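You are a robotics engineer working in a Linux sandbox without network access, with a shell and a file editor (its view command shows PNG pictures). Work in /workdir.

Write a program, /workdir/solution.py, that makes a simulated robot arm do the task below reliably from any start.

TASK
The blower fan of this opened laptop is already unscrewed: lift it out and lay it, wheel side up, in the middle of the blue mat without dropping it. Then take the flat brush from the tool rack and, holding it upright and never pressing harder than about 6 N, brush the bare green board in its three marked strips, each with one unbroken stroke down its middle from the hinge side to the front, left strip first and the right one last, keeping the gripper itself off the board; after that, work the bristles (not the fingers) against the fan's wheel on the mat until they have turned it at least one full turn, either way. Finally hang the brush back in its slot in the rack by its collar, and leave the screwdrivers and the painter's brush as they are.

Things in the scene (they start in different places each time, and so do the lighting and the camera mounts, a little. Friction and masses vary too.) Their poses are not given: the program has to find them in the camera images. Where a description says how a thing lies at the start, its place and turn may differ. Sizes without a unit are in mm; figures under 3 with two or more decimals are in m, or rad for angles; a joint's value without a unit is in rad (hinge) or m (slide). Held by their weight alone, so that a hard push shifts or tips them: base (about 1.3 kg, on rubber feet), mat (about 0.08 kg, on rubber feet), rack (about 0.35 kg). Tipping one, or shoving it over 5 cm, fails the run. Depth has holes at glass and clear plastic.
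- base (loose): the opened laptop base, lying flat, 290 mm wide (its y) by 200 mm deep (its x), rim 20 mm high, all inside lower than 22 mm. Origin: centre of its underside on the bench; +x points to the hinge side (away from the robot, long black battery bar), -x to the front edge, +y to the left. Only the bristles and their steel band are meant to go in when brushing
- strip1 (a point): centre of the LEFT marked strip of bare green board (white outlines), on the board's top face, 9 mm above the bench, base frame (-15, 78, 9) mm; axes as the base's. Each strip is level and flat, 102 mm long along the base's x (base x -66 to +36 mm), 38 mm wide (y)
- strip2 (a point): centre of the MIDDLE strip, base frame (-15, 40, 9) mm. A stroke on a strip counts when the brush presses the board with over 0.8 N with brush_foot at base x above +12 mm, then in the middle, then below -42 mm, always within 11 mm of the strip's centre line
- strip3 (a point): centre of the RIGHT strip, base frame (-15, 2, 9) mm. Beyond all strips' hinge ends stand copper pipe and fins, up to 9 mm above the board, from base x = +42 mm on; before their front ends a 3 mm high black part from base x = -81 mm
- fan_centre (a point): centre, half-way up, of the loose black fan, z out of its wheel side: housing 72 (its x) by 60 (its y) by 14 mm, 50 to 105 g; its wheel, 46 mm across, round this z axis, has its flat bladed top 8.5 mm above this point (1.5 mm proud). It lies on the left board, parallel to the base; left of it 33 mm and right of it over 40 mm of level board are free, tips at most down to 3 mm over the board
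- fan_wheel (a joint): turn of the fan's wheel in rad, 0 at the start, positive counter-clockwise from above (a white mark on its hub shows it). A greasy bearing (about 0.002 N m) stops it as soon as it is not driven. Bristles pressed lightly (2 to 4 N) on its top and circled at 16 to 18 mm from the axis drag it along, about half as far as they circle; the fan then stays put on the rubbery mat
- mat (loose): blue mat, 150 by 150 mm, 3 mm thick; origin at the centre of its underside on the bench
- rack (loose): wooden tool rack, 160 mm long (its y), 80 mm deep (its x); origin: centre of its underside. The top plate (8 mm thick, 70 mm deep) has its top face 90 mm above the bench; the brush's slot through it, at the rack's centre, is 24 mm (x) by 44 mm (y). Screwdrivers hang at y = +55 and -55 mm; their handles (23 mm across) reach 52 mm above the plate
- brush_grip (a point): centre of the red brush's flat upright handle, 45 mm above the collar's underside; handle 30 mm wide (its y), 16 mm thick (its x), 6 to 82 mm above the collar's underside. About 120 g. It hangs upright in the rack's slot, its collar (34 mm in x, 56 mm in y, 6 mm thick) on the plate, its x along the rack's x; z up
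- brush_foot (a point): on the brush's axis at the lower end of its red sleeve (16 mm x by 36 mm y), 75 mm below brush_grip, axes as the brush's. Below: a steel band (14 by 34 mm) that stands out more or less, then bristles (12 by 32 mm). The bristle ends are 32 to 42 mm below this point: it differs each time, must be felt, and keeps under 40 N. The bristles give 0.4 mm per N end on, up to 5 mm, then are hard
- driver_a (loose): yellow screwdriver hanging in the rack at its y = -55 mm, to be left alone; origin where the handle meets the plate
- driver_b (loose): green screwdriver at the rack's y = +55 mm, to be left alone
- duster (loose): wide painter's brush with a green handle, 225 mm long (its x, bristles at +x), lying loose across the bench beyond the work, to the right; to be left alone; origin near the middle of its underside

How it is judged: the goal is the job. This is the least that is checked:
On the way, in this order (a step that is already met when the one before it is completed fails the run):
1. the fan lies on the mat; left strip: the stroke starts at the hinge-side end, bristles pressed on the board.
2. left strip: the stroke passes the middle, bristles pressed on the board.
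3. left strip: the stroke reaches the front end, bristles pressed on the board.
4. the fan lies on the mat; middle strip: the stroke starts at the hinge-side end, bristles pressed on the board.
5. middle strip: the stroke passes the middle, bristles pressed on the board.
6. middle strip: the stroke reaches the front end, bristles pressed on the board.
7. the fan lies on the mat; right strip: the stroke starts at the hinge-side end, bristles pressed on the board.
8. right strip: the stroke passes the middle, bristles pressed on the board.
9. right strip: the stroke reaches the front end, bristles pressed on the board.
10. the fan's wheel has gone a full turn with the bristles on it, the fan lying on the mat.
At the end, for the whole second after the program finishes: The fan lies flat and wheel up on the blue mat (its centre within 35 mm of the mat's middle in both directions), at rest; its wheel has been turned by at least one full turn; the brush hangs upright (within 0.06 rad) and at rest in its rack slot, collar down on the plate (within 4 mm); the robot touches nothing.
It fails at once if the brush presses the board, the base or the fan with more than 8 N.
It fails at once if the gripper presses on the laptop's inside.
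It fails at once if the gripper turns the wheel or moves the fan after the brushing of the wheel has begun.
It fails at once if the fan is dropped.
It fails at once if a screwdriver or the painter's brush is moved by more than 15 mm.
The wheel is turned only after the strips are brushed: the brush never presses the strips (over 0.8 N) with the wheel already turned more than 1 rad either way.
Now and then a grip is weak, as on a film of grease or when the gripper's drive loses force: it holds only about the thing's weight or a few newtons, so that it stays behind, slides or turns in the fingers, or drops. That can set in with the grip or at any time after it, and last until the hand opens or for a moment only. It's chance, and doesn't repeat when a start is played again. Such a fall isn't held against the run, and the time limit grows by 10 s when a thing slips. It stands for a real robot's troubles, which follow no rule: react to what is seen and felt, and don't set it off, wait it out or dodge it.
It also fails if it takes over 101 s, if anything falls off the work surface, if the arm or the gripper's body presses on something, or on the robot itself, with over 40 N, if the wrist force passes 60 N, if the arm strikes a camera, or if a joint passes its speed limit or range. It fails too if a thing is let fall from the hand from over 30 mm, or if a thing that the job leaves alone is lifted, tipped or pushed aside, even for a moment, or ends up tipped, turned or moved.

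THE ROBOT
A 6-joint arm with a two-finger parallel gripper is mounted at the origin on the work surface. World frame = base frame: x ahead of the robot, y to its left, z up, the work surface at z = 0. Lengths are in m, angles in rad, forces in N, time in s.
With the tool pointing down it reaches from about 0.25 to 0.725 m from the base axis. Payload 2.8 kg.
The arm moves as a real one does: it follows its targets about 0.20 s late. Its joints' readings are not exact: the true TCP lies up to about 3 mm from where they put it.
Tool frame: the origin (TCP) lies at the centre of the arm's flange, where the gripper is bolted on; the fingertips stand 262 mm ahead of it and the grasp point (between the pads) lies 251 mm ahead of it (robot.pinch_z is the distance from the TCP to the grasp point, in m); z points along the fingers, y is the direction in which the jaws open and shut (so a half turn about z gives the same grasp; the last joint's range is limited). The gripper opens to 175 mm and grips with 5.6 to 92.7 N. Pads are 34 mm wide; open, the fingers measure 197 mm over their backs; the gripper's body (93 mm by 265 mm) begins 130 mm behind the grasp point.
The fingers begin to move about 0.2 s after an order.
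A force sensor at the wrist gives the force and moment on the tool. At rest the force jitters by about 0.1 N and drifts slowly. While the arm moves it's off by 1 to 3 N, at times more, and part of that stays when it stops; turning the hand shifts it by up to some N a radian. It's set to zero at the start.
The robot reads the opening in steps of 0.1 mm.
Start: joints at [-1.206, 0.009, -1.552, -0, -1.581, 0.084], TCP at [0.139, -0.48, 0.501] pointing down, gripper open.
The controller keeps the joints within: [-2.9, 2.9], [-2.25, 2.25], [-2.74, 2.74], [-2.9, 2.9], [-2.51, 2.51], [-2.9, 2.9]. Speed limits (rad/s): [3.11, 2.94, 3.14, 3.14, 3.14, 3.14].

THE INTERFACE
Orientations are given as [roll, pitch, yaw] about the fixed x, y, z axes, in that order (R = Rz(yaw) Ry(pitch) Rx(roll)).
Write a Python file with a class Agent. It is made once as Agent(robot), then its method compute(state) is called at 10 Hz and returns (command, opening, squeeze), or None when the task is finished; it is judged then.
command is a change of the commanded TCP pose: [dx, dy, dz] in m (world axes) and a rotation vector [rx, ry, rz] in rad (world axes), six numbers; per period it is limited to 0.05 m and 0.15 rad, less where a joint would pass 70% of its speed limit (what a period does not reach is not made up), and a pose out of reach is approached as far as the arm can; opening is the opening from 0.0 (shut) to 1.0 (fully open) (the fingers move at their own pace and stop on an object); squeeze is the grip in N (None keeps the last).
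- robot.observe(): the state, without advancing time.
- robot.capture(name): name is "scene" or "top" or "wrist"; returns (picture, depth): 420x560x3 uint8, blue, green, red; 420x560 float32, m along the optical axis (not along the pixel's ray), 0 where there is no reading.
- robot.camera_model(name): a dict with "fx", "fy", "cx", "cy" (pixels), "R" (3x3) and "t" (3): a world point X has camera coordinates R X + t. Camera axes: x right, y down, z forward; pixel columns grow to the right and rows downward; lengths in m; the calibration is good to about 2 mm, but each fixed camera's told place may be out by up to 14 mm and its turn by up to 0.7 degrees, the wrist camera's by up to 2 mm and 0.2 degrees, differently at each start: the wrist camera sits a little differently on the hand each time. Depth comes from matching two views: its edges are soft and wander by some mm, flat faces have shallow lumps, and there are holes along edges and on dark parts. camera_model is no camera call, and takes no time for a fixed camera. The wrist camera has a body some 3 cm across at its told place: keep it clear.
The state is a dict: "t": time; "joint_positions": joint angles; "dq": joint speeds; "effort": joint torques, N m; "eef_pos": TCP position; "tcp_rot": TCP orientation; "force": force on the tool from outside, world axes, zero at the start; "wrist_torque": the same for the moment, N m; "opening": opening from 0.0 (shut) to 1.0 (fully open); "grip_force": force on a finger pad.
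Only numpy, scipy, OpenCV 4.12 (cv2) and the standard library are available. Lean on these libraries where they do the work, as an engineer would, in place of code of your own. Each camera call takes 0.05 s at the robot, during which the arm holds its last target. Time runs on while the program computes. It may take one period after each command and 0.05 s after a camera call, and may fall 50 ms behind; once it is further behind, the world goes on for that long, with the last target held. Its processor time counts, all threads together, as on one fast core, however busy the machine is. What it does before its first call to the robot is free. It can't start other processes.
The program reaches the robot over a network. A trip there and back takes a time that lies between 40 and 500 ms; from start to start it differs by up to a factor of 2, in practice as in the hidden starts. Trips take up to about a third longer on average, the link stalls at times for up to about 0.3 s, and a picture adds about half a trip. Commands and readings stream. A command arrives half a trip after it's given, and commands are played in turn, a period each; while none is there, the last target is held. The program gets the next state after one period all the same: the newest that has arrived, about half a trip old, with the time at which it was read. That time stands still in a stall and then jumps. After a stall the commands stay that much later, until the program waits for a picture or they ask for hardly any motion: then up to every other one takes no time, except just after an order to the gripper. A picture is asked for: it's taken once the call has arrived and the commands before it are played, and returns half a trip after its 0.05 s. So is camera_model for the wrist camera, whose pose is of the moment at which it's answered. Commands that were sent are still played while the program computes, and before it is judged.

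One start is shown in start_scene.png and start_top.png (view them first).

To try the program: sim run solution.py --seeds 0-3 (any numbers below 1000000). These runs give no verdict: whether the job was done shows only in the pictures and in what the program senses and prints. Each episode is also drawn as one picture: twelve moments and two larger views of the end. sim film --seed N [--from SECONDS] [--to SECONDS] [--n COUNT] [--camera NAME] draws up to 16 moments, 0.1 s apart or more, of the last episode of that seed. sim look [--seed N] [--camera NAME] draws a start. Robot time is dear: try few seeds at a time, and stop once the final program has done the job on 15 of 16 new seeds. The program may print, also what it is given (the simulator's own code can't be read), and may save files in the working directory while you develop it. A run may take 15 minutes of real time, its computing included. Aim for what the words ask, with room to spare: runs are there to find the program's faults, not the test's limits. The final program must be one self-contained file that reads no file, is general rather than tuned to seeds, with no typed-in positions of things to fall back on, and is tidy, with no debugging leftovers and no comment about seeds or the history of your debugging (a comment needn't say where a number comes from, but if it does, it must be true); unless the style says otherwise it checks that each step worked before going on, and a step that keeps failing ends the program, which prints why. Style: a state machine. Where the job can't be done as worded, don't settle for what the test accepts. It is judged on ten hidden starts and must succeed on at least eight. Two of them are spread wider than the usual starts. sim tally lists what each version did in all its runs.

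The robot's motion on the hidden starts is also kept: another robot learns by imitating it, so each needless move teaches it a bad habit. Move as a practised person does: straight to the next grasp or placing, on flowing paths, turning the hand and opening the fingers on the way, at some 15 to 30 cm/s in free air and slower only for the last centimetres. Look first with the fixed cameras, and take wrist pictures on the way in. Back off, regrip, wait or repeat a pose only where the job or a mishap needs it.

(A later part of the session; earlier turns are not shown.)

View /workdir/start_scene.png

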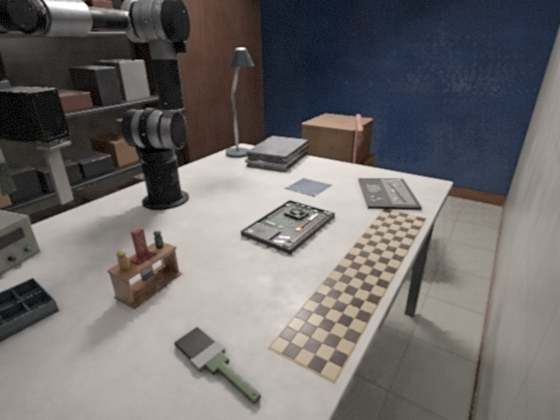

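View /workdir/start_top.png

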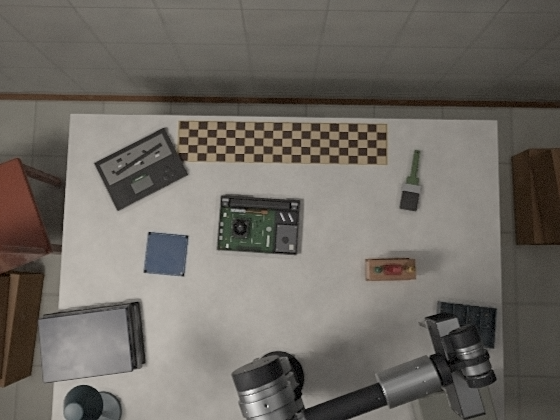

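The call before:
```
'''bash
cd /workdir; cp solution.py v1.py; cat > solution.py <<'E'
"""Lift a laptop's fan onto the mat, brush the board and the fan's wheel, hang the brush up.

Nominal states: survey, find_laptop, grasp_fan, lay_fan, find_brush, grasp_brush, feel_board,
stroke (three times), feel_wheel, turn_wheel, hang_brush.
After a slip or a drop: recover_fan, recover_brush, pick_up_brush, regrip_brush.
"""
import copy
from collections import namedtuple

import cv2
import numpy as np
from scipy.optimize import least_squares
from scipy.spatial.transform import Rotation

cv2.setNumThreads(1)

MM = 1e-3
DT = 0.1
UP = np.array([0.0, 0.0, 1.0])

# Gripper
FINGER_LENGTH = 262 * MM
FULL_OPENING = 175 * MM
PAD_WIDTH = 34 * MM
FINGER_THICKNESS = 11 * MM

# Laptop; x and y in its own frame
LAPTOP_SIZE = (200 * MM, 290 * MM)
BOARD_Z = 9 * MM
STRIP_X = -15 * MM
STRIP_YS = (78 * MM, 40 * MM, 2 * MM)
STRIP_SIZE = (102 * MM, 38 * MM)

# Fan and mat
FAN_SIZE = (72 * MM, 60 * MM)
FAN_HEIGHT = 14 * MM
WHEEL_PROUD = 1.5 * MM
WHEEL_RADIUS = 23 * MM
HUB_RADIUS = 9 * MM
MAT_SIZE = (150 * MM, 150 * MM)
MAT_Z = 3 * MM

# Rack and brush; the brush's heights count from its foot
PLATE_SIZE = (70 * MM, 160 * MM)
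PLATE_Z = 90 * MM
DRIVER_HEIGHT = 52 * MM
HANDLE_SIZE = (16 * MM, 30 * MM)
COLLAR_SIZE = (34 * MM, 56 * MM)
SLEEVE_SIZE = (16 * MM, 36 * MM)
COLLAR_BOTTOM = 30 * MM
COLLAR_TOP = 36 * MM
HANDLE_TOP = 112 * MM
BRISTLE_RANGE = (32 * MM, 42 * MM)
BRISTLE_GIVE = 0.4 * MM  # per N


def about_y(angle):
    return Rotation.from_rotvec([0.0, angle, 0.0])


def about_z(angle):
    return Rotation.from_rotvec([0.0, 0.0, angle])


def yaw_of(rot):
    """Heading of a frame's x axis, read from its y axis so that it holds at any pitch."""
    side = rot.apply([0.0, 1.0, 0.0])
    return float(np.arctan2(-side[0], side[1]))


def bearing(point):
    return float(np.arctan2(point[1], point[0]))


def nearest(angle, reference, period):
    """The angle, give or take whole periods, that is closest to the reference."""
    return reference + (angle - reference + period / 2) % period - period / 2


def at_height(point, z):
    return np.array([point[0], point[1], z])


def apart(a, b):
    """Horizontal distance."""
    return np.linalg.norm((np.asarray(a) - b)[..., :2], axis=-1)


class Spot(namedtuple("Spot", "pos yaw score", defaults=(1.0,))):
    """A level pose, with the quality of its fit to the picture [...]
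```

    ridges = cv2.morphologyEx(cv2.medianBlur(z, 3), cv2.MORPH_CLOSE, np.ones((11, 11), np.uint8))
    grooves = (ridges - z > 2.5 * MM) & (abs(ridges - centre[2]) < 30 * MM)
    wheel = view.match([(grooves, blades_pattern)], 25 * MM, centre, span, [0.0], 1.5 * MM)
    sight = (wheel.pos - view.eye) / np.linalg.norm(wheel.pos - view.eye)
    off_sight = np.linalg.norm(np.cross(view.points - view.eye, sight), axis=-1)
    tops = view.points[view.valid & (off_sight < 27 * MM) & (ridges - z < 1.5 * MM)].astype(float)
    if wheel.score < 0.15 or len(tops) < 100:
        return None
    middle = np.median(tops, axis=0)
    x, y, rise = (tops - middle).T
    a, b, c = least_squares(lambda p: p[0] * x + p[1] * y + p[2] - rise, np.zeros(3), loss="soft_l1", f_scale=MM).x
    slant = Rotation.align_vectors([[-a, -b, 1.0]], [UP])[0]
    origin = middle + c * UP
    fan = locate_fan(view.reframed(origin, slant), np.zeros(3), 15 * MM, spread(0, np.pi / 2, 0.08))
    return (origin + slant.apply(fan.pos), slant * about_z(fan.yaw)) if fan.score > 0.45 else None


def locate_mat(view, guess):
    blue = view.colour("blue")
    z = view.height(blue, MAT_Z)
    layers = [(signed(blue) * (abs(view.z - z) < 8 * MM), outline(MAT_SIZE, 10 * MM))]
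    return view.match(layers, 122 * MM, at_height(guess.pos, z), 40 * MM, spread(guess.yaw, 0.1, 0.05), 2 * MM)


def locate_rack(view, guess):
    """Pose of the slot's centre on the plate's top face."""
    z = view.height(view.inside(guess, PLATE_SIZE), PLATE_Z, 5 * MM)
    layers = [(view.level(z, 15 * MM), outline(PLATE_SIZE, 6 * MM))]
    rough = view.match(layers, 97 * MM, at_height(guess.pos, z), 40 * MM, spread(guess.yaw, 0.15, 0.05), 2 * MM)
    return view.match(layers, 97 * MM, rough.pos, 4 * MM, spread(rough.yaw, 0.03, 0.015), MM)


def locate_upright_brush(view, foot, yaws):
    """Pose of the foot of a brush that hangs or stands near the given point, from its handle's top."""
    top = foot + HANDLE_TOP * UP
    top[2] = view.height(view.inside(Spot(top, 0.0), (50 * MM, 50 * MM)), top[2], 4 * MM)
    layers = [(view.level(top[2], 5 * MM), outline(HANDLE_SIZE, 4 * MM))]
    handle = view.match(layers, 24 * MM, top, 12 * MM, yaws, 0.5 * MM)
    return handle._replace(pos=handle.pos - HANDLE_TOP * UP)


def fit_brush(view, near, across, tilts):
    """Seat of a brush whose axis lies in the view's plane y = 0, near the origin, or None.

    The side profile of its red parts is fitted to the points in that plane, from each starting tilt.
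    """
    x, y, z = np.moveaxis(view.points, -1, 0)
    seen = view.points[view.valid & view.colour("red") & (abs(y) < 6 * MM) & (np.hypot(x, z) < near)][:, ::2]
    if len(seen) < 100:
        return None
    seen = seen[::len(seen) // 300 + 1].astype(float)
    handle, collar, sleeve = (size[1 - across] / 2 for size in (HANDLE_SIZE, COLLAR_SIZE, SLEEVE_SIZE))
    side = np.array([[handle, HANDLE_TOP], [handle, COLLAR_TOP], [collar, COLLAR_TOP],
                     [collar, COLLAR_BOTTOM], [sleeve, COLLAR_BOTTOM], [sleeve, 0.0]]) - [0.0, HANDLE_TOP]
    corners = np.r_[side[::-1] * [-1, 1], side]

    def axes(tilt):
        return np.array([[np.cos(tilt), np.sin(tilt)], [-np.sin(tilt), np.cos(tilt)]])

    def misfit(pose, starts, edges):
        local = ((seen - pose[:2]) @ axes(pose[2]))[:, None] - starts
        along = np.clip((local * edges).sum(-1) / (edges ** 2).sum(-1), 0, 1)
        return np.linalg.norm(local - along[..., None] * edges, axis=-1).min(axis=1)

    fits = []
    for tilt in tilts:
        along = seen @ axes(tilt)[:, 1]
        top = np.median(seen[along > np.percentile(along, 95)], axis=0)
        starts, edges = corners[:-1], np.diff(corners, axis=0)
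        to_eye = (view.eye[::2] - top) @ axes(tilt) - starts
        facing = edges[:, 0] * to_eye[:, 1] - edges[:, 1] * to_eye[:, 0] > 0
        fits.append(least_squares(misfit, [*top, tilt], args=(starts[facing], edges[facing]),
                                  loss="cauchy", f_scale=MM, x_scale=[MM, MM, 0.02], max_nfev=25))
    fit = min(fits, key=lambda f: f.cost)
    if np.median(fit.fun) > 1.5 * MM:
        return None
    tilt = float(fit.x[2])
    middle = fit.x[:2] - axes(tilt)[:, 1] * HANDLE_TOP / 2
    tilt = tilt if abs(tilt) > 0.025 else 0.0
    foot = middle - axes(tilt)[:, 1] * HANDLE_TOP / 2
    return Seat(np.array([foot[0], 0.0, foot[1]]), tilt, across)


def locate_lying_brush(view, points):
    """A frame along the lying brush that these red points belong to and its Seat in it, or None."""
    middle = points.mean(axis=0)
    direction = np.linalg.svd((points - middle)[:, :2], full_matrices=False)[2][0]
    frame = Spot(middle, nearest(bearing(direction), bearing(middle), np.pi))
    x, y, _ = frame.local(points).T
    slices = [(at, *np.percentile(y[abs(x - at) < 3 * MM], [2, 98]))
              for at in spread(0, 42 * MM, 6 * MM) if (abs(x - at) < 3 * MM).sum() > 10]
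    if len(slices) < 8:
        return None
    at, left, right = np.array(slices).T
    slope, offset = least_squares(lambda p: p[0] * at + p[1] - (left + right) / 2, [0.0, 0.0],
                                  loss="soft_l1", f_scale=MM).x
    frame = Spot(frame.at(y=offset), frame.yaw + slope)
    across = int(np.median(right - left) > np.mean(HANDLE_SIZE))
    seat = fit_brush(view.reframed(frame.pos, about_z(frame.yaw)), 80 * MM, across, (-np.pi / 2, np.pi / 2))
    return None if seat is None else (frame, seat)


def locate_mark(view, wheel):
    """Direction of the hub's white mark from the wheel's axis, or None."""
    step = 0.3 * MM
    grey = view.from_above(view.grey, wheel, HUB_RADIUS, step)
    hidden = view.from_above(view.valid & (view.z > wheel[2] + 10 * MM), wheel, HUB_RADIUS, step) > 0.1
    x, y = (np.indices(grey.shape) - grey.shape[0] // 2) * step
    hub = ~hidden & (np.hypot(x, y) < HUB_RADIUS - 0.5 * MM)
    if hub.sum() < 100:
        return None
    dull, bright = np.median(grey[hub]), grey[hub].max()
    if bright < 1.4 * dull + 10:
        return None
    mark = hub & (grey > (dull + bright) / 2)
    return float(np.arctan2(y[mark].mean(), x[mark].mean()))


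def finger_offset(view, gap):
    """Where the fingers appear against where they are, in a view in the hand's frame."""
    points = view.points[view.valid & (view.z > 12 * MM) & (view.z < 50 * MM)]
    offsets = []
    for side in (1, -1):
        x, y = points[:, 0], side * points[:, 1] - gap / 2
        pad = (abs(x) < 10 * MM) & (abs(y) < 6 * MM)
        if pad.sum() < 20:
            return np.zeros(3)
        dy = np.median(y[pad])
        front = (y > dy + 3 * MM) & (y < dy + 7 * MM) & (abs(x - PAD_WIDTH / 2) < 6 * MM)
        if front.sum() < 20:
            return np.zeros(3)
        offsets.append([np.median(x[front]) - PAD_WIDTH / 2, side * dy, 0.0])
    return np.mean(offsets, axis=0)


def finger_floor(view, origin, rot, width, jaws):
    """Height, in a grasp's frame, of the highest thing that the two fingers would come down on."""
    x, y, z = np.moveaxis(view.reframed(origin, rot).points, -1, 0)
    under = (view.valid & (abs(x) < PAD_WIDTH / 2 + 2 * MM) & (z < 60 * MM)
             & (abs(y) > width / 2 + 3.5 * MM) & (abs(y) < jaws / 2 + FINGER_THICKNESS + 2 * MM))
    return float(np.percentile(z[under], 99)) if under.sum() > 100 else np.inf


# --------------------------------------------------------------------------- motion

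FAST = 0.30
BRISK = 0.15
CAREFUL = 0.04
ACCELERATION = 0.5
TURN_RATE = 1.0
FLIP = Rotation.from_rotvec([np.pi, 0.0, 0.0])

Leg = namedtuple("Leg", "end speed blend", defaults=(FAST, 0.0))
Reading = namedtuple("Reading", "t pos force")


class Mishap(Exception):
    """Something went wrong; `state` is the state that deals with it, or None to give up."""

    def __init__(self, why, state=None):
        super().__init__(why)
        self.state = state


def timed_path(start, legs, acceleration=ACCELERATION, least_time=0.0):
    """One point per period along straight legs with rounded corners, from rest to rest.

    Returns the points and, for each, how many legs have been covered.
    """
    corners = np.array([start] + [leg.end for leg in legs], float)
    lengths = np.maximum(np.linalg.norm(np.diff(corners, axis=0), axis=1), 1e-9)
    at = np.r_[0.0, np.cumsum(lengths)]
    s = np.linspace(0, at[-1], max(int(at[-1] / (0.25 * MM)), 8))
    path = np.column_stack([np.interp(s, at, axis) for axis in corners.T])
    for i, leg in enumerate(legs[:-1], 1):
        blend = min(leg.blend, lengths[i - 1] * (1.0 if i == 1 else 0.5),
                    lengths[i] * (1.0 if i == len(legs) - 1 else 0.5))
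        near = abs(s - at[i]) < blend
        if near.any():
            bend = (corners[i + 1] - corners[i]) / lengths[i] - (corners[i] - corners[i - 1]) / lengths[i - 1]
            path[near] += np.outer((blend - abs(s[near] - at[i])) ** 2 / (4 * blend), bend)
    covered = np.interp(s, at, np.arange(len(at)))
    steps = np.diff(path, axis=0)
    ds = np.maximum(np.linalg.norm(steps, axis=1), 1e-12)
    curvature = np.linalg.norm(np.diff(steps / ds[:, None], axis=0), axis=1) / ds[1:]
    limit = np.array([leg.speed for leg in legs])[np.minimum(covered.astype(int), len(legs) - 1)] ** 2
    limit[1:-1] = np.minimum(limit[1:-1], 2 * acceleration / np.maximum(curvature, 1e-6))
    limit[[0, -1]] = 0.0
    gain = 2 * acceleration * np.r_[0.0, np.cumsum(ds)]
    speed = np.sqrt(np.maximum(np.minimum(np.minimum.accumulate(limit - gain) + gain,
                                          np.minimum.accumulate((limit + gain)[::-1])[::-1] - gain), 0))
    times = np.r_[0.0, np.cumsum(2 * ds / np.maximum(speed[1:] + speed[:-1], 1e-9))]
    ticks = np.linspace(0, times[-1], int(np.ceil(max(times[-1], least_time, DT) / DT)) + 1)[1:]
    return (np.column_stack([np.interp(ticks, times, axis) for axis in path.T]),
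            np.interp(ticks, times, covered))


def never():
    return False


class Arm:
    """Moves the hand frame: origin between the fingertips, z up the fingers, y along the jaws' travel.

    `pos` and `rot` are its target, `seen_pos` and `seen_rot` its last reading.
    The motion methods are generators that yield one command per period.
    """

    def __init__(self, robot):
        self.robot = robot
        self.history = []
        self.update(robot.observe())
        self.pos, self.rot = self.seen_pos, self.seen_rot
        self.jaws, self.squeeze = self.gap, None
        self.held_width = self.on_loss = None
        self.lens = robot.camera_model("wrist")
        R, t = np.asarray(self.lens["R"]), np.asarray(self.lens["t"])
        self.camera_rot = self.rot.inv().as_matrix() @ R.T
        self.camera_pos = self.rot.inv().apply(-R.T @ t - self.pos)
        self.camera_checked = False

    def update(self, state):
        self.time = state["t"]
        self.seen_rot = Rotation.from_euler("xyz", state["tcp_rot"]) * FLIP
        self.seen_pos = state["eef_pos"] - self.seen_rot.apply(FINGER_LENGTH * UP)
        self.force = state["force"][2]
        self.gap = state["opening"] * FULL_OPENING
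        self.grip_force = state["grip_force"]
        if not self.history or self.time > self.history[-1].t:
            self.history.append(Reading(self.time, self.seen_pos, self.force))

    def grip_is_weak(self):
        return self.held_width is not None and self.grip_force < 0.6 * self.squeeze

    def go(self, pos, rot=None):
        """The command that takes the target to this pose; first checks that the load is still held."""
        if self.held_width is not None and self.gap < self.held_width - 4 * MM:
            self.held_width = None
            raise Mishap("the load has left the fingers", self.on_loss)
        rot = self.rot if rot is None else rot
        shift = pos + rot.apply(FINGER_LENGTH * UP) - self.pos - self.rot.apply(FINGER_LENGTH * UP)
        turn = (rot * self.rot.inv()).as_rotvec()
        self.pos, self.rot = np.array(pos), rot
        return np.r_[shift, turn], float(np.clip(self.jaws / FULL_OPENING, 0, 1)), self.squeeze

    def wait(self, seconds, until=never):
        for _ in range(round(seconds / DT)):
            if until():
                return
            yield self.go(self.pos)

    def glide(self, legs, rot=None, turn_from=0, turn_to=None, jaws=None, push_limit=np.inf, stop=never):
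        """Follow the legs, turning between the given corners and setting the jaws as the turn begins.

        Returns False, short of the end, once stop() holds or the hand is pushed up by over push_limit.
        """
        first, rest_force = self.rot, self.force
        swing = np.zeros(3) if rot is None else (rot * first.inv()).as_rotvec()
        turn_to = len(legs) if turn_to is None else turn_to
        least_time = 0.0
        for _ in range(2):
            points, covered = timed_path(self.pos, legs, least_time=least_time)
            turning = np.cumsum((covered > turn_from) & (np.r_[0.0, covered[:-1]] < turn_to))
            least_time = 1.5 * np.linalg.norm(swing) / TURN_RATE * len(points) / max(turning[-1], 1)
        for point, u in zip(points, turning / max(turning[-1], 1)):
            if self.force - rest_force > push_limit:
                yield self.go(self.seen_pos + MM * UP)
                return False
            if stop():
                return False
            if jaws is not None and u > 0:
                self.jaws = jaws
            yield self.go(point, Rotation.from_rotvec(swing * u * u * (3 - 2 * u)) * first)
        return True

    def grip(self, width, squeeze, on_loss):
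        """Close on a thing of this width. Missing it, or losing it later, leads to the state on_loss."""
        yield from self.wait(0.2)
        self.jaws, self.squeeze = 0.0, squeeze
        yield from self.wait(2.0, lambda: self.gap < width - 4 * MM or (self.gap < width + MM and self.grip_force > 3))
        if abs(self.gap - width) > 3 * MM:
            yield from self.release(self.gap + 14 * MM)
            raise Mishap("the fingers have not closed on the thing", on_loss)
        self.held_width, self.on_loss = width, on_loss

    def release(self, jaws):
        self.held_width, self.jaws = None, jaws
        clear = min(self.gap + 3 * MM, jaws - MM)
        yield from self.wait(2.0, lambda: self.gap > clear)

    def look(self, settle=0.5):
        """Let the arm come to rest and take a wrist picture; the first one calibrates on the fingers."""
        yield from self.wait(settle)
        picture, depth = self.robot.capture("wrist")
        self.update(self.robot.observe())
        if np.linalg.norm(self.seen_pos - self.pos) > 5 * MM:
            yield from self.wait(1.0, lambda: np.linalg.norm(self.seen_pos - self.pos) < MM)
            picture, depth = self.robot.capture("wrist")
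            self.update(self.robot.observe())
            self.pos, self.rot = self.seen_pos, self.seen_rot
        if not self.camera_checked:
            self.camera_pos = self.camera_pos - finger_offset(self.in_hand(self.view(picture, depth)), self.gap)
            self.camera_checked = True
        return self.view(picture, depth)

    def view(self, picture, depth):
        R = (self.seen_rot.as_matrix() @ self.camera_rot).T
        eye = self.seen_pos + self.seen_rot.apply(self.camera_pos)
        return View(picture, depth, dict(self.lens, R=R, t=-R @ eye))

    def in_hand(self, view):
        """The picture just taken, in the hand's frame."""
        return view.reframed(self.seen_pos, self.seen_rot)


class Touch:
    """Finds a level surface with the bristles and keeps them pressed on it.

    `level` is the hand's height at first touch. Each reading of height and force gives it anew,
    whatever the reading's age, so the link's delay cannot make the pressing oscillate.
    """

    LEAD = 1.8 * MM  # how far the target may run ahead of the readings; this bounds the force
    FEEL_SPEED = 6 * MM
    SHORTFALL = 0.4 * MM  # the moving arm stays about this much above its target
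    MOST_DRIFT = 1.5 * MM
    FIRM = 5.0

    def __init__(self, arm):
        self.arm = arm
        self.level = self.first_level = None
        self.zero = 0.0
        self.used = 0

    def feel(self, depth, slant, stop=never):
        """Descend until the bristles touch; False if they don't.

        `slant` is the sideways travel per unit of descent. Slanting the way the brush will go on
        keeps the joints from reversing under load, which would make the hand dip.
        """
        arm = self.arm
        yield from arm.wait(2.0, lambda: np.linalg.norm(arm.seen_pos - arm.pos) < 1.2 * MM)
        bottom, first = arm.pos[2] - depth, len(arm.history) - 1
        for _ in range(round(15 / DT)):
            if arm.seen_pos[2] < bottom or stop():
                break
            forces = [reading.force for reading in arm.history[first:]]
            self.zero = np.median(forces[:max(len(forces) - 3, 3)])
            force = arm.force - self.zero
            if force > 1.5 or (force > 0.8 and forces[-2] - self.zero > 0.3):
                self.level = self.first_level = arm.seen_pos[2] + force * BRISTLE_GIVE
                self.used = len(arm.history)
                return True
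            lowest = arm.seen_pos[2] + max(force, 0) * BRISTLE_GIVE - self.LEAD
            yield arm.go(arm.pos + np.clip(arm.pos[2] - lowest, 0, self.FEEL_SPEED * DT) * (slant - UP))
        return False

    def follow(self, legs, acceleration):
        """Follow legs whose heights count from the level; returns the share done before any slip."""
        arm = self.arm
        points, _ = timed_path(arm.pos - (self.level - self.SHORTFALL) * UP, legs, acceleration)
        for done, point in enumerate(points):
            for reading in arm.history[self.used:]:
                force = reading.force - self.zero
                error = reading.pos[2] + force * BRISTLE_GIVE - self.level
                if force > self.FIRM:
                    self.level += 0.6 * error
                elif reading.pos[2] < self.level - 0.5 * MM:
                    self.level += 0.2 * error
            self.used = len(arm.history)
            if arm.grip_is_weak() or abs(self.level - self.first_level) > self.MOST_DRIFT:
                yield arm.go(arm.pos + max(self.level - self.first_level, 0.5 * MM) * UP)
                return done / len(points)
            yield arm.go(point + (self.level - self.SHORTFALL) * UP)
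        return 1.0


# --------------------------------------------------------------------------- the job

FAN_SQUEEZE = 35.0
FAN_JAWS = FAN_SIZE[1] + 18 * MM
TIPS_OVER_BOARD = 5.5 * MM
BRUSH_SQUEEZE = 60.0
BRUSH_JAWS = HANDLE_SIZE[1] + 14 * MM
GOOD_SEAT = Seat(-(COLLAR_TOP + 3.5 * MM) * UP, 0.0, 1)
FALLEN_TILT = np.pi / 3  # between the fingers and a brush that is picked up lying
CLEAR_OF_RACK = PLATE_Z + HANDLE_TOP - COLLAR_BOTTOM + 35 * MM

STROKE_FORCE = 3.0
STROKE_SPEED = 0.06
STROKE_FROM, STROKE_TO = 46 * MM, -47 * MM  # along a strip, from its centre
STROKE_CORE = 30 * MM  # within this of the centre the bristles must press without a break

WHEEL_FORCE = 2.5
CIRCLE_RADIUS = 17 * MM
CIRCLE_SPEED = 0.04
WHEEL_DRAG = 0.4  # turns of the wheel per circle, roughly
WHEEL_TURNS = 1.08

MOST_MISHAPS = 3  # per state


class Agent:
    """A state machine: each state is a generator that yields commands and returns the next state."""

    def __init__(self, robot):
        self.robot = robot
        self.arm = Arm(robot)
        self.touch = Touch(self.arm)
        self.strips = self.mat = self.rack = None
        self.fan = self.fan_grasp = None
        self.brush = self.fallen_grasp = None
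        self.seat = GOOD_SEAT
        self.bristles = BRISTLE_RANGE
        self.strips_done = 0
        self.sense = 1.0
        self.mark = None
        self.circled = self.turned = 0.0
        self.commands = self.run()

    def compute(self, state):
        self.arm.update(state)
        return next(self.commands, None)

    def run(self):
        state, mishaps = self.survey, {}
        while state:
            try:
                state = yield from state()
            except Mishap as mishap:
                name = state.__name__
                mishaps[name] = mishaps.get(name, 0) + 1
                if mishap.state is None or mishaps[name] > MOST_MISHAPS:
                    print(f"{self.arm.time:.1f} s: giving up in {name}: {mishap}")
                    return
                print(f"{self.arm.time:.1f} s: in {name}: {mishap}; going to {mishap.state.__name__}")
                state = mishap.state
        print(f"{self.arm.time:.1f} s: done; the wheel has made {self.turned:.2f} turns")

    def next_brushing(self):
        """The state that goes on with the job once the brush is in the hand."""
        if self.strips_done < len(STRIP_YS):
            return self.feel_board
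        return self.feel_wheel if self.turned < WHEEL_TURNS else self.hang_brush

    # ---- the fan

    def survey(self):
        found = locate_all(View(*self.robot.capture("top"), self.robot.camera_model("top")))
        if found is None or min(spot.score for spot in found) < 0.4:
            yield from self.arm.wait(DT)
            raise Mishap("the laptop, the mat or the rack is not in the top picture", self.survey)
        laptop, self.mat, self.rack = found
        self.strips = laptop._replace(pos=laptop.at(STRIP_X, STRIP_YS[1]))
        return self.find_laptop

    def find_laptop(self):
        arm = self.arm
        over = at_height(self.strips.at(-25 * MM, 20 * MM), 120 * MM)
        yield from arm.glide(self.past_rack(arm.pos, over), about_z(self.strips.yaw), jaws=FAN_JAWS)
        view = yield from arm.look()
        strips = locate_strips(view, self.strips)
        if strips.score < 0.45:
            raise Mishap("the strips' outlines are not seen", self.find_laptop)
        shift = strips.pos - self.strips.pos
        self.mat, self.rack = (spot._replace(pos=spot.pos + shift) for spot in (self.mat, self.rack))
        self.strips = strips
        fan = locate_fan(view, strips.at(0, 20 * MM, FAN_HEIGHT), 50 * MM, spread(strips.yaw, 0.2, 0.05))
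        if fan.score < 0.5:
            raise Mishap("the fan is not seen on the board", self.find_laptop)
        self.fan_grasp = fan.at(z=TIPS_OVER_BOARD - FAN_HEIGHT), about_z(fan.yaw), FAN_SIZE[1], FAN_JAWS
        return self.grasp_fan

    def grasp_fan(self):
        tips, rot, width, jaws = self.fan_grasp
        yield from self.reach(tips, rot, jaws, 45 * MM)
        yield from self.arm.grip(width, FAN_SQUEEZE, self.recover_fan)
        return self.lay_fan

    def lay_fan(self):
        arm = self.arm
        yaw, width = yaw_of(arm.rot), arm.held_width
        if apart(arm.pos, self.mat.pos) > 20 * MM or arm.pos[2] < 35 * MM:
            height = max(arm.pos[2] + 35 * MM, 50 * MM)
            legs = [Leg(at_height(arm.pos, height), BRISK, 15 * MM), Leg(at_height(self.mat.pos, height))]
            yield from arm.glide(legs, about_z(yaw), turn_from=1)
        view = yield from arm.look()
        mat = locate_mat(view, self.mat)
        held = locate_loose_fan(arm.in_hand(view), 8 * MM * UP, 30 * MM)
        if mat.score < 0.2 or held is None:
            raise Mishap("the mat or the fan in the hand is not seen", self.lay_fan)
        self.mat = mat
        normal = held[1].apply(UP)
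        tilt = np.arctan2(normal[0], normal[2])
        rot = about_z(yaw) * about_y(-tilt if abs(tilt) > 0.04 else 0.0)
        tips = mat.at(z=FAN_HEIGHT) - rot.apply(held[0])
        tips[2] = max(tips[2], mat.pos[2] + MM + PAD_WIDTH / 2 * abs(np.sin(tilt)))
        legs = [Leg(tips + 8 * MM * UP, BRISK, 5 * MM), Leg(tips, CAREFUL / 2)]
        yield from arm.glide(legs, rot, turn_to=1, push_limit=8.0)
        yield from arm.wait(0.2)
        yield from arm.release(width + 18 * MM)
        view = yield from arm.look(settle=0)
        self.fan = locate_fan(view, mat.at(z=FAN_HEIGHT), 25 * MM, spread(yaw + yaw_of(held[1]), 0.2, 0.05))
        if self.fan.score < 0.45 or apart(self.fan.pos, mat.pos) > 20 * MM:
            raise Mishap("the fan does not lie in the middle of the mat", self.recover_fan)
        return self.find_brush

    def recover_fan(self):
        """Look for the fan where it was lost, and choose the grasp with most room for the fingers."""
        arm = self.arm
        lost = arm.seen_pos
        yield from self.look_over(lost, 130 * MM, FAN_JAWS)
        view = yield from arm.look()
        found = locate_loose_fan(view, at_height(lost, 25 * MM), 130 * MM)
        if found is None:
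            raise Mishap("no fan is seen lying wheel up", self.recover_fan)
        top, rot = found
        if apart(top, self.mat.pos) < 15 * MM and rot.apply(UP)[2] > np.cos(0.05):
            self.fan = Spot(top, yaw_of(rot))
            return self.find_brush
        grasps = []
        for quarter, width in enumerate(FAN_SIZE[::-1]):
            yaw = yaw_of(rot) + quarter * np.pi / 2
            hand = rot * about_z(nearest(yaw, bearing(top), np.pi) - yaw_of(rot))
            for along in (0.0, -12 * MM, 12 * MM):
                origin, jaws = top + hand.apply([along, 0.0, 0.0]), width + 12 * MM
                floor = finger_floor(view, origin, hand, width, jaws)
                depth = min(-floor - 3 * MM, FAN_HEIGHT - TIPS_OVER_BOARD)
                merit = min(depth, 7 * MM) - 0.1 * abs(along) - quarter * 0.5 * MM
                grasps.append((merit, (origin - hand.apply(depth * UP), hand, width, jaws)))
        merit, self.fan_grasp = max(grasps, key=lambda grasp: grasp[0])
        if merit < 1.5 * MM:
            raise Mishap("there is no room for the fingers beside the fan", self.recover_fan)
        return self.grasp_fan

    # ---- taking the brush

    def find_brush(self):
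        arm = self.arm
        over = at_height(self.rack.at(-25 * MM), CLEAR_OF_RACK)
        lifted = at_height(arm.pos, max(arm.pos[2], 60 * MM))
        legs = [Leg(lifted, FAST, 30 * MM)] + self.past_rack(lifted, over)
        yield from arm.glide(legs, about_z(self.rack.yaw), turn_from=1, jaws=BRUSH_JAWS)
        if not (yield from self.see_brush_hanging()):
            raise Mishap("the brush is not seen in the rack", self.find_brush)
        return self.grasp_brush

    def see_brush_hanging(self):
        """Take a wrist picture; True if it shows the brush upright in the slot, its collar on the plate."""
        view = yield from self.arm.look()
        rack = locate_rack(view, self.rack)
        if rack.score < 0.45:
            return False
        self.rack, foot = rack, rack.at(z=-COLLAR_BOTTOM)
        self.brush = locate_upright_brush(view, foot, [rack.yaw])
        return self.brush.score > 0.45 and apart(self.brush.pos, foot) < 8 * MM and self.brush.pos[2] < foot[2] + 3 * MM

    def grasp_brush(self):
        tips = self.brush.pos - GOOD_SEAT.foot
        yield from self.reach(tips, about_z(self.brush.yaw), BRUSH_JAWS, HANDLE_TOP - COLLAR_TOP + 15 * MM)
        yield from self.arm.grip(HANDLE_SIZE[1], BRUSH_SQUEEZE, self.recover_brush)
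        self.seat = GOOD_SEAT
        return self.next_brushing()

    def see_brush_held(self):
        """Take a wrist picture and measure the brush's seat; returns the picture and whether it has slipped."""
        arm, before = self.arm, self.seat
        view = yield from arm.look()
        tilts = before.tilt + np.array([0.0, -0.3, 0.3, -0.7, 0.7])
        seat = fit_brush(arm.in_hand(view), 110 * MM, before.across, tilts)
        if seat is None:
            yield from arm.wait(0.3)
            view = yield from arm.look(settle=0)
            seat = fit_brush(arm.in_hand(view), 110 * MM, before.across, tilts)
        if seat is None:
            raise Mishap("the brush is not seen in the hand")
        self.seat = seat
        slipped = abs(seat.foot[2] - before.foot[2]) > 2 * MM or abs(seat.tilt - before.tilt) > 0.04
        if slipped:
            self.bristles = BRISTLE_RANGE
        return view, slipped or arm.grip_is_weak()

    def upright(self, yaw):
        """The hand's turn that holds the brush upright at this yaw."""
        return about_z(yaw) * about_y(-self.seat.tilt)

    def hand_for(self, foot, yaw):
        """The hand's position that puts the upright brush's foot at this point."""
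        return foot - self.upright(yaw).apply(self.seat.foot)

    def feel_surface(self, point, yaw, slant, stop=never):
        """Bring the bristles down to a surface, starting over this point of it; True if they touch it."""
        arm = self.arm
        shortest, longest = self.bristles
        hover = self.hand_for(point + (longest + 2 * MM) * UP, yaw)
        legs = [Leg(hover + 12 * MM * UP, BRISK, 6 * MM)] if arm.pos[2] > hover[2] + 15 * MM else []
        if not (yield from arm.glide(legs + [Leg(hover, CAREFUL)], self.upright(yaw), turn_to=1, stop=stop)):
            return False
        return (yield from self.touch.feel(longest - shortest + 5 * MM, slant, stop))

    # ---- the strips

    def on_strip(self, index, along):
        return self.strips.at(along, STRIP_YS[index] - STRIP_YS[1])

    def feel_board(self):
        arm, yaw = self.arm, self.strips.yaw
        start = self.on_strip(self.strips_done, STROKE_FROM)
        over = self.hand_for(start + (BRISTLE_RANGE[1] + 80 * MM) * UP, yaw)

        def weak_in_slot():
            return arm.grip_is_weak() and apart(arm.pos, self.rack.pos) < 10 * MM

        if not (yield from arm.glide(self.carry(over), self.upright(yaw), turn_from=1, stop=weak_in_slot)):
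            raise Mishap("the grip has gone weak", self.hang_brush)
        _, slipped = yield from self.see_brush_held()
        if slipped:
            raise Mishap("the brush is not held firmly", self.regrip_brush)
        if not (yield from self.feel_surface(start, yaw, about_z(yaw).apply([-0.6, 0, 0]), arm.grip_is_weak)):
            self.bristles = BRISTLE_RANGE
            raise Mishap("the board is not felt", self.regrip_brush)
        length = self.touch.level - self.hand_for(start, yaw)[2]
        self.bristles = (length - 1.5 * MM, length + 1.5 * MM)
        return self.stroke

    def stroke(self):
        arm, touch, index = self.arm, self.touch, self.strips_done
        sunk = -STROKE_FORCE * BRISTLE_GIVE

        def point(strip, along, height):
            return at_height(self.hand_for(self.on_strip(strip, along), self.strips.yaw), height)

        def along(pos):
            return Spot(point(index, 0, 0), self.strips.yaw).local(pos)[0]

        first = len(arm.history)
        landed = along(arm.pos) - (6 * MM if arm.pos[2] > touch.level else 2 * MM)
        legs = [Leg(point(index, landed, sunk), 0.014, 1.5 * MM),
                Leg(point(index, landed - 4 * MM, sunk), 0.025),
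                Leg(point(index, STROKE_TO, sunk), STROKE_SPEED, 2 * MM),
                Leg(point(index, STROKE_TO - 7 * MM, 8 * MM), STROKE_SPEED)]
        if (yield from touch.follow(legs, 0.15)) < 1:
            raise Mishap("the brush is slipping", self.regrip_brush)
        yield from arm.wait(1.0, lambda: along(arm.seen_pos) < -STROKE_CORE)
        begun = first + int(np.argmax([along(reading.pos) for reading in arm.history[first:]]))
        forces = [r.force - touch.zero for r in arm.history[begun:] if abs(along(r.pos)) < STROKE_CORE]
        if len(forces) < 3 or np.convolve(forces, [0.5, 0.5], "valid").min() < 1.2:
            raise Mishap("the bristles have left the board in mid-stroke", self.regrip_brush)
        self.strips_done += 1
        if self.strips_done == len(STRIP_YS):
            return self.feel_wheel
        legs = [Leg(point(index + 1, STROKE_FROM - 25 * MM, touch.level + 10 * MM), 0.2, 15 * MM),
                Leg(point(index + 1, STROKE_FROM, touch.level + 3 * MM), BRISK)]
        if not (yield from arm.glide(legs, stop=arm.grip_is_weak)):
            raise Mishap("the grip has gone weak", self.regrip_brush)
        return self.stroke

    # ---- the wheel

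    def on_circle(self, angle):
        """A point of the wheel's top; with the brush at angle 0 the camera sees the hub."""
        offset = about_z(self.strips.yaw + self.sense * angle).apply([-CIRCLE_RADIUS, 0.0, WHEEL_PROUD])
        return self.fan.pos + offset

    def read_wheel(self, view):
        """Find the fan on the mat and add the mark's turn since the last picture; False if they are not seen."""
        fan = locate_fan(view, self.fan.pos, 20 * MM, spread(self.fan.yaw, 0.2, 0.05))
        mark = locate_mark(view, fan.at(z=WHEEL_PROUD)) if fan.score > 0.35 else None
        if mark is None:
            return False
        if abs(self.mat.local(fan.pos)[:2]).max() > 33 * MM:
            raise Mishap("the fan has left the middle of the mat")
        self.fan, mark = fan, self.sense * (mark - fan.yaw) / (2 * np.pi)
        if self.mark is not None:
            self.turned += nearest(mark - self.mark, max(WHEEL_DRAG * self.circled - 0.1, 0.0), 1.0)
        self.mark, self.circled = mark, 0.0
        return True

    def feel_wheel(self):
        arm, yaw = self.arm, self.strips.yaw
        if self.mark is None:
            self.sense = 1.0 if bearing(self.fan.pos) < yaw else -1.0  # so that the brush sets off outwards
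        over = self.hand_for(self.fan.pos + about_z(yaw).apply([-35 * MM, 0, BRISTLE_RANGE[1] + 30 * MM]), yaw)
        yield from arm.glide(self.carry(over), self.upright(yaw), turn_from=1)
        view, slipped = yield from self.see_brush_held()
        if slipped:
            raise Mishap("the brush is not held firmly", self.regrip_brush)
        if not self.read_wheel(view):
            raise Mishap("the fan's wheel is not seen", self.feel_wheel)
        if self.turned >= WHEEL_TURNS:
            return self.hang_brush
        slant = about_z(yaw).apply([0.0, -self.sense, 0.0]) * (1.0 if self.bristles != BRISTLE_RANGE else 0.5)
        if not (yield from self.feel_surface(self.on_circle(0) - 4 * MM * slant, yaw, slant, arm.grip_is_weak)):
            self.bristles = BRISTLE_RANGE
            raise Mishap("the wheel is not felt", self.regrip_brush)
        return self.turn_wheel

    def turn_wheel(self):
        circles = int(np.ceil((WHEEL_TURNS - self.turned) / WHEEL_DRAG))
        legs = [Leg(at_height(self.hand_for(self.on_circle(angle), self.strips.yaw), -WHEEL_FORCE * BRISTLE_GIVE),
                    CIRCLE_SPEED, 3 * MM) for angle in np.linspace(0, 2 * np.pi * circles, 18 * circles + 1)[1:]]
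        done = yield from self.touch.follow(legs, 0.1)
        self.circled += done * circles
        if done < 1:
            raise Mishap("the brush is slipping", self.regrip_brush)
        view, slipped = yield from self.see_brush_held()
        before, seen = self.turned, self.read_wheel(view)
        if slipped:
            raise Mishap("the brush is not held firmly", self.regrip_brush)
        if not seen:
            raise Mishap("the fan's wheel is not seen", self.feel_wheel)
        if self.turned - before < 0.1 * circles:
            raise Mishap("the wheel does not follow the bristles", self.feel_wheel)
        return self.turn_wheel if self.turned < WHEEL_TURNS else self.hang_brush

    # ---- putting the brush back

    def hang_brush(self):
        arm, yaw = self.arm, self.rack.yaw
        if apart(arm.pos, self.rack.pos) > 15 * MM:
            over = self.hand_for(self.rack.at(z=BRISTLE_RANGE[1] + 25 * MM), yaw)
            yield from arm.glide(self.carry(over), self.upright(yaw), turn_from=1, turn_to=-1 % len(self.carry(over)))
        view, _ = yield from self.see_brush_held()
        rack = locate_rack(view, self.rack)
        if rack.score > 0.4 and apart(rack.pos, self.rack.pos) > 2 * MM:
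            self.rack, yaw = rack, rack.yaw
        seat = self.hand_for(self.rack.at(z=-COLLAR_BOTTOM), yaw)
        legs = [Leg(at_height(seat, max(min(arm.pos[2] - 10 * MM, seat[2] + 82 * MM), seat[2] + 9 * MM)), BRISK, 4 * MM),
                Leg(seat + 8 * MM * UP, 0.1), Leg(seat, CAREFUL / 2)]
        pushed = not (yield from arm.glide(legs, self.upright(yaw), turn_to=1, push_limit=6.0))
        if pushed and arm.pos[2] > seat[2] + 4 * MM:
            yield from arm.glide([Leg(arm.pos + 10 * MM * UP, BRISK)])
            raise Mishap("the brush does not go into the slot", self.hang_brush)
        yield from arm.wait(0.2)
        yield from arm.release(BRUSH_JAWS)
        yield from arm.glide([Leg(at_height(arm.pos, CLEAR_OF_RACK))])
        if not (yield from self.see_brush_hanging()):
            raise Mishap("the brush does not hang in its slot", self.recover_brush)
        return None if self.turned >= WHEEL_TURNS else self.grasp_brush

    # ---- when the brush slips or falls

    def regrip_brush(self):
        """Stand the brush on the board or on the wheel, let go, and take it again squarely."""
        arm = self.arm
        yield from self.see_brush_held()
        shortest, longest = self.bristles
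        end = arm.pos + arm.rot.apply(self.seat.foot - about_y(self.seat.tilt).apply(longest * UP))
        if self.mark is None and apart(end, self.strips.pos) < apart(end, self.fan.pos):
            x, y, _ = self.strips.local(end)
            point = self.strips.at(np.clip(x, -50 * MM, STROKE_FROM), np.clip(y, -40 * MM, 40 * MM))
        else:
            share = min(12 * MM / max(apart(end, self.fan.pos), MM), 1.0)
            point = at_height(self.fan.pos + share * (end - self.fan.pos), self.fan.pos[2] + WHEEL_PROUD)
        yaw = yaw_of(arm.rot)
        if end[2] < point[2] + 2 * MM:  # it may be standing already, and may not follow the hand up
            longest += max(end[2] - point[2] + 2 * MM, shortest - longest) - 2 * MM
            self.bristles = (shortest, longest + MM)
        yield from self.feel_surface(point, yaw, np.zeros(3))
        self.bristles = BRISTLE_RANGE
        yield from self.see_brush_held()
        foot = arm.pos + arm.rot.apply(self.seat.foot)
        yield from arm.release(BRUSH_JAWS + 6 * MM)
        yield from arm.glide([Leg(foot - GOOD_SEAT.foot, 0.08)], about_z(yaw))
        if self.seat.across != GOOD_SEAT.across:
            yield from arm.glide([Leg(arm.pos + MM * UP)], about_z(nearest(yaw + np.pi / 2, bearing(foot), np.pi)))
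        yield from arm.grip(HANDLE_SIZE[1], BRUSH_SQUEEZE, self.recover_brush)
        self.seat = GOOD_SEAT
        return self.next_brushing()

    def recover_brush(self):
        """Look for the brush where it was lost: it hangs in the rack, stands or lies."""
        arm = self.arm
        lost = self.rack.pos if apart(arm.seen_pos, self.rack.pos) < 40 * MM else arm.seen_pos
        yield from self.look_over(lost, 240 * MM, BRUSH_JAWS)
        view = yield from arm.look()
        points = view.largest_patch(view.colour("red") & (view.z < 190 * MM))
        if points is None or len(points) < 150:
            raise Mishap("the brush is not seen", self.recover_brush)
        top = np.median(points[points[:, 2] > np.percentile(points[:, 2], 90)], axis=0)
        if top[2] > 135 * MM:
            in_rack = apart(top, self.rack.pos) < 15 * MM
            if in_rack and self.turned >= WHEEL_TURNS and (yield from self.see_brush_hanging()):
                return None
            yaws = spread(self.rack.yaw, 0.2, 0.04) if in_rack else spread(bearing(top), np.pi / 2, 0.06)
            self.brush = locate_upright_brush(view, top - HANDLE_TOP * UP, yaws)
            if self.brush.score < 0.45:
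                raise Mishap("the brush leans and cannot be taken", self.recover_brush)
            return self.grasp_brush
        found = locate_lying_brush(view, points)
        if found is None:
            raise Mishap("the fallen brush's pose is not clear", self.recover_brush)
        frame, lying = found
        tilt, width = np.sign(lying.tilt) * FALLEN_TILT, HANDLE_SIZE[lying.across]
        hand = about_z(frame.yaw) * about_y(lying.tilt - tilt)
        grasps = []
        for along in COLLAR_TOP + np.array([45, 35, 55, 27]) * MM:
            origin = frame.at(*(lying.foot + about_y(lying.tilt).apply(along * UP)))
            depth = min(-finger_floor(view, origin, hand, width, width + 14 * MM) - 3 * MM, 6 * MM)
            seat = Seat(depth * UP - about_y(tilt).apply(along * UP), tilt, lying.across)
            grasps.append((min(depth, -2 * MM), (origin - hand.apply(depth * UP), hand, seat)))
        merit, self.fallen_grasp = max(grasps, key=lambda grasp: grasp[0])
        if merit < -9 * MM:
            raise Mishap("there is no room for the fingers beside the brush", self.recover_brush)
        return self.pick_up_brush

    def pick_up_brush(self):
        """Take the lying brush with a leaning hand and swing it upright over the next work."""
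        arm = self.arm
        tips, rot, self.seat = self.fallen_grasp
        width = HANDLE_SIZE[self.seat.across]
        yield from self.reach(tips, rot, width + 14 * MM, 60 * MM)
        yield from arm.grip(width, BRUSH_SQUEEZE, self.recover_brush)
        stand = self.strips.pos if self.strips_done < len(STRIP_YS) else self.fan.pos
        side = np.sign(nearest(yaw_of(rot), bearing(tips), 2 * np.pi) - bearing(tips)) or 1.0
        yaw = bearing(stand) + side * np.pi / 2  # the hand leans across the arm, where the wrist is free
        over = self.hand_for(stand + (BRISTLE_RANGE[1] + 40 * MM) * UP, yaw)
        high = max(over[2], CLEAR_OF_RACK + 60 * MM if apart(tips, self.rack.pos) < 0.2 else 0.0)
        legs = [Leg(at_height(tips, high), BRISK, 30 * MM), Leg(at_height(over, high), BRISK)]
        yield from arm.glide(legs, about_z(yaw - yaw_of(rot)) * rot, turn_from=1)
        yield from arm.glide([Leg(over + MM * UP, BRISK)], self.upright(yaw))
        return self.regrip_brush

    # ---- paths

    def reach(self, tips, rot, jaws, standoff):
        """Bring the open fingers to a grasp, the last stretch along their own length."""
        back = rot.apply(UP)
        legs = [Leg(tips + standoff * back, FAST, 12 * MM), Leg(tips + 10 * MM * back, BRISK), Leg(tips, CAREFUL)]
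        if not (yield from self.arm.glide(legs, rot, turn_to=1, jaws=jaws, push_limit=12.0)):
            raise Mishap("the fingers have met something on the way in")

    def look_over(self, point, height, jaws):
        """Raise the empty hand to where its camera sees all round a point."""
        arm = self.arm
        lifted = at_height(arm.pos, max(arm.pos[2] + 5 * MM, height))
        yaw = np.clip(yaw_of(arm.rot), -0.5, 0.5)
        over = at_height(point - about_z(yaw).apply([60 * MM, 0.0, 0.0]), height)
        yield from arm.glide([Leg(lifted, FAST, 20 * MM), Leg(over)], about_z(yaw), turn_from=1, jaws=jaws)

    def past_rack(self, start, goal, height=CLEAR_OF_RACK, margin=150 * MM):
        """Legs to the goal that keep the hand at this height while it passes near the rack."""
        line = np.linspace(start, goal, 60)
        near = np.flatnonzero(apart(line, self.rack.pos) < margin)
        vias = [line[i] for i in np.unique(near[[0, -1]]) if 0 < i < len(line) - 1] if near.size else []
        return [Leg(at_height(via, height), FAST, 50 * MM) for via in vias if via[2] < height] + [Leg(goal)]

    def carry(self, goal):
        """Legs that take the brush straight up, then clear of the laptop and the screwdrivers to the goal."""
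        start = self.arm.pos
        hang = BRISTLE_RANGE[1] - self.seat.foot[2]
        high = PLATE_Z + DRIVER_HEIGHT + hang + 15 * MM
        if apart(start, self.rack.pos) < 40 * MM:  # leave beside the screwdriver, in case the brush has slid
            x, y, _ = np.sign(self.rack.local(goal))
            beside = at_height(self.rack.at(45 * MM * x, 40 * MM * y), high)
            return [Leg(at_height(start, high), 0.2, 30 * MM), Leg(beside, FAST, 30 * MM), Leg(goal)]
        lifted = at_height(start, max(start[2] + MM, hang + 50 * MM))
        legs = [Leg(lifted, 0.2, 20 * MM)]
        if apart(goal, self.rack.pos) < 40 * MM:
            above = at_height(goal, high)
            return legs + self.past_rack(lifted, above, high, 110 * MM)[:-1] + [Leg(above, FAST, 20 * MM), Leg(goal, BRISK)]
        return legs + self.past_rack(lifted, goal, high, 110 * MM)
E
python3 - <<'E'
s=open('/workdir/solution.py').read()
s=s.replace('''            yield from arm.glide(self.carry(over), self.upright(yaw), turn_from=1, turn_to=-1 % len(self.carry(over)))
''','''            yield from arm.glide(self.carry(over), self.upright(yaw), turn_from=1)
''')
open('/workdir/solution.py','w').write(s)
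s=open('/workdir/devtail.py').read()
s=s.replace("n.startswith('find_') or n in('finger_offset',)","n.startswith('locate_') or n in('finger_offset','fit_brush')")
s=s.replace("notes=[(n,tuple(r) if isinstance(r,tuple) else r) for n,r in _notes]","notes=[(n,_plain(r)) for n,r in _notes]")
s=s.replace("_notes=[]","_notes=[]\ndef _plain(r): return tuple(_plain(x) for x in r) if isinstance(r,tuple) else r")
open('/workdir/devtail.py','w').write(s)
s=open('/workdir/summ.py').read()
s=s.replace("n[5:],round(r[2],2)) for n,r in o['notes'] if isinstance(r,tuple) and len(r)==3]","n[7:],round(r[2],2)) for n,r in o['notes'] if isinstance(r,tuple) and len(r)==3 and n not in('locate_all','fit_brush')]").replace("find_held_brush","fit_brush").replace("find_","locate_")
open('/workdir/summ.py','w').write(s)
E
cat > t3.py <<'E'
from u import *
import solution as S,time
for f in sorted(glob.glob('d/[ab]_*.pkl')):
    o=pickle.load(open(f,'rb')); V=[S.View(*v) for v in o['views']]; print(f)
    print('  all',[round(x.score,2) for x in S.locate_all(V[0])])
    def hand(i):
        st=o['pics'][i][1]; R=Ro.from_euler('xyz',st['tcp_rot'])*S.FLIP; return st['eef_pos']-R.apply([0,0,.262]),R
    t=time.time(); r=S.locate_loose_fan(V[2].reframed(*hand(2)),8e-3*S.UP,.03); print('  held fan',r[0]*1e3,r[1].as_rotvec(),round(time.time()-t,3))
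    fan=[n[1] for n in o['notes'] if n[0]=='find_fan'][0]
    r=S.locate_loose_fan(V[1],fan[0]+[.03,.05,0],.13); print('  loose',(r[0]-fan[0])*1e3,r[1].as_rotvec(),fan[1], S.finger_floor(V[1],r[0],r[1],.06,.072))
    m=[n[1] for n in o['notes'] if n[0]=='find_mat'][0]; print('  mat',S.locate_mat(V[2],S.Spot(*m)),m)
    for i in range(4,min(9,len(V))):
        t=time.time();print('  ',S.fit_brush(V[i].reframed(*hand(i)),.11,1,np.array([0,-.3,.3,-.7,.7])),round(time.time()-t,3))
E
python3 t3.py
```

```text
d/a_392185.pkl
  all [0.73, 0.88, 0.89]
Traceback (most recent call last):
  File "/workdir/t3.py", line 8, in <module>
    t=time.time(); r=S.locate_loose_fan(V[2].reframed(*hand(2)),8e-3*S.UP,.03); print('  held fan',r[0]*1e3,r[1].as_rotvec(),round(time.time()-t,3))
                                                                                                   ~^^^
TypeError: 'NoneType' object is not subscriptable
```

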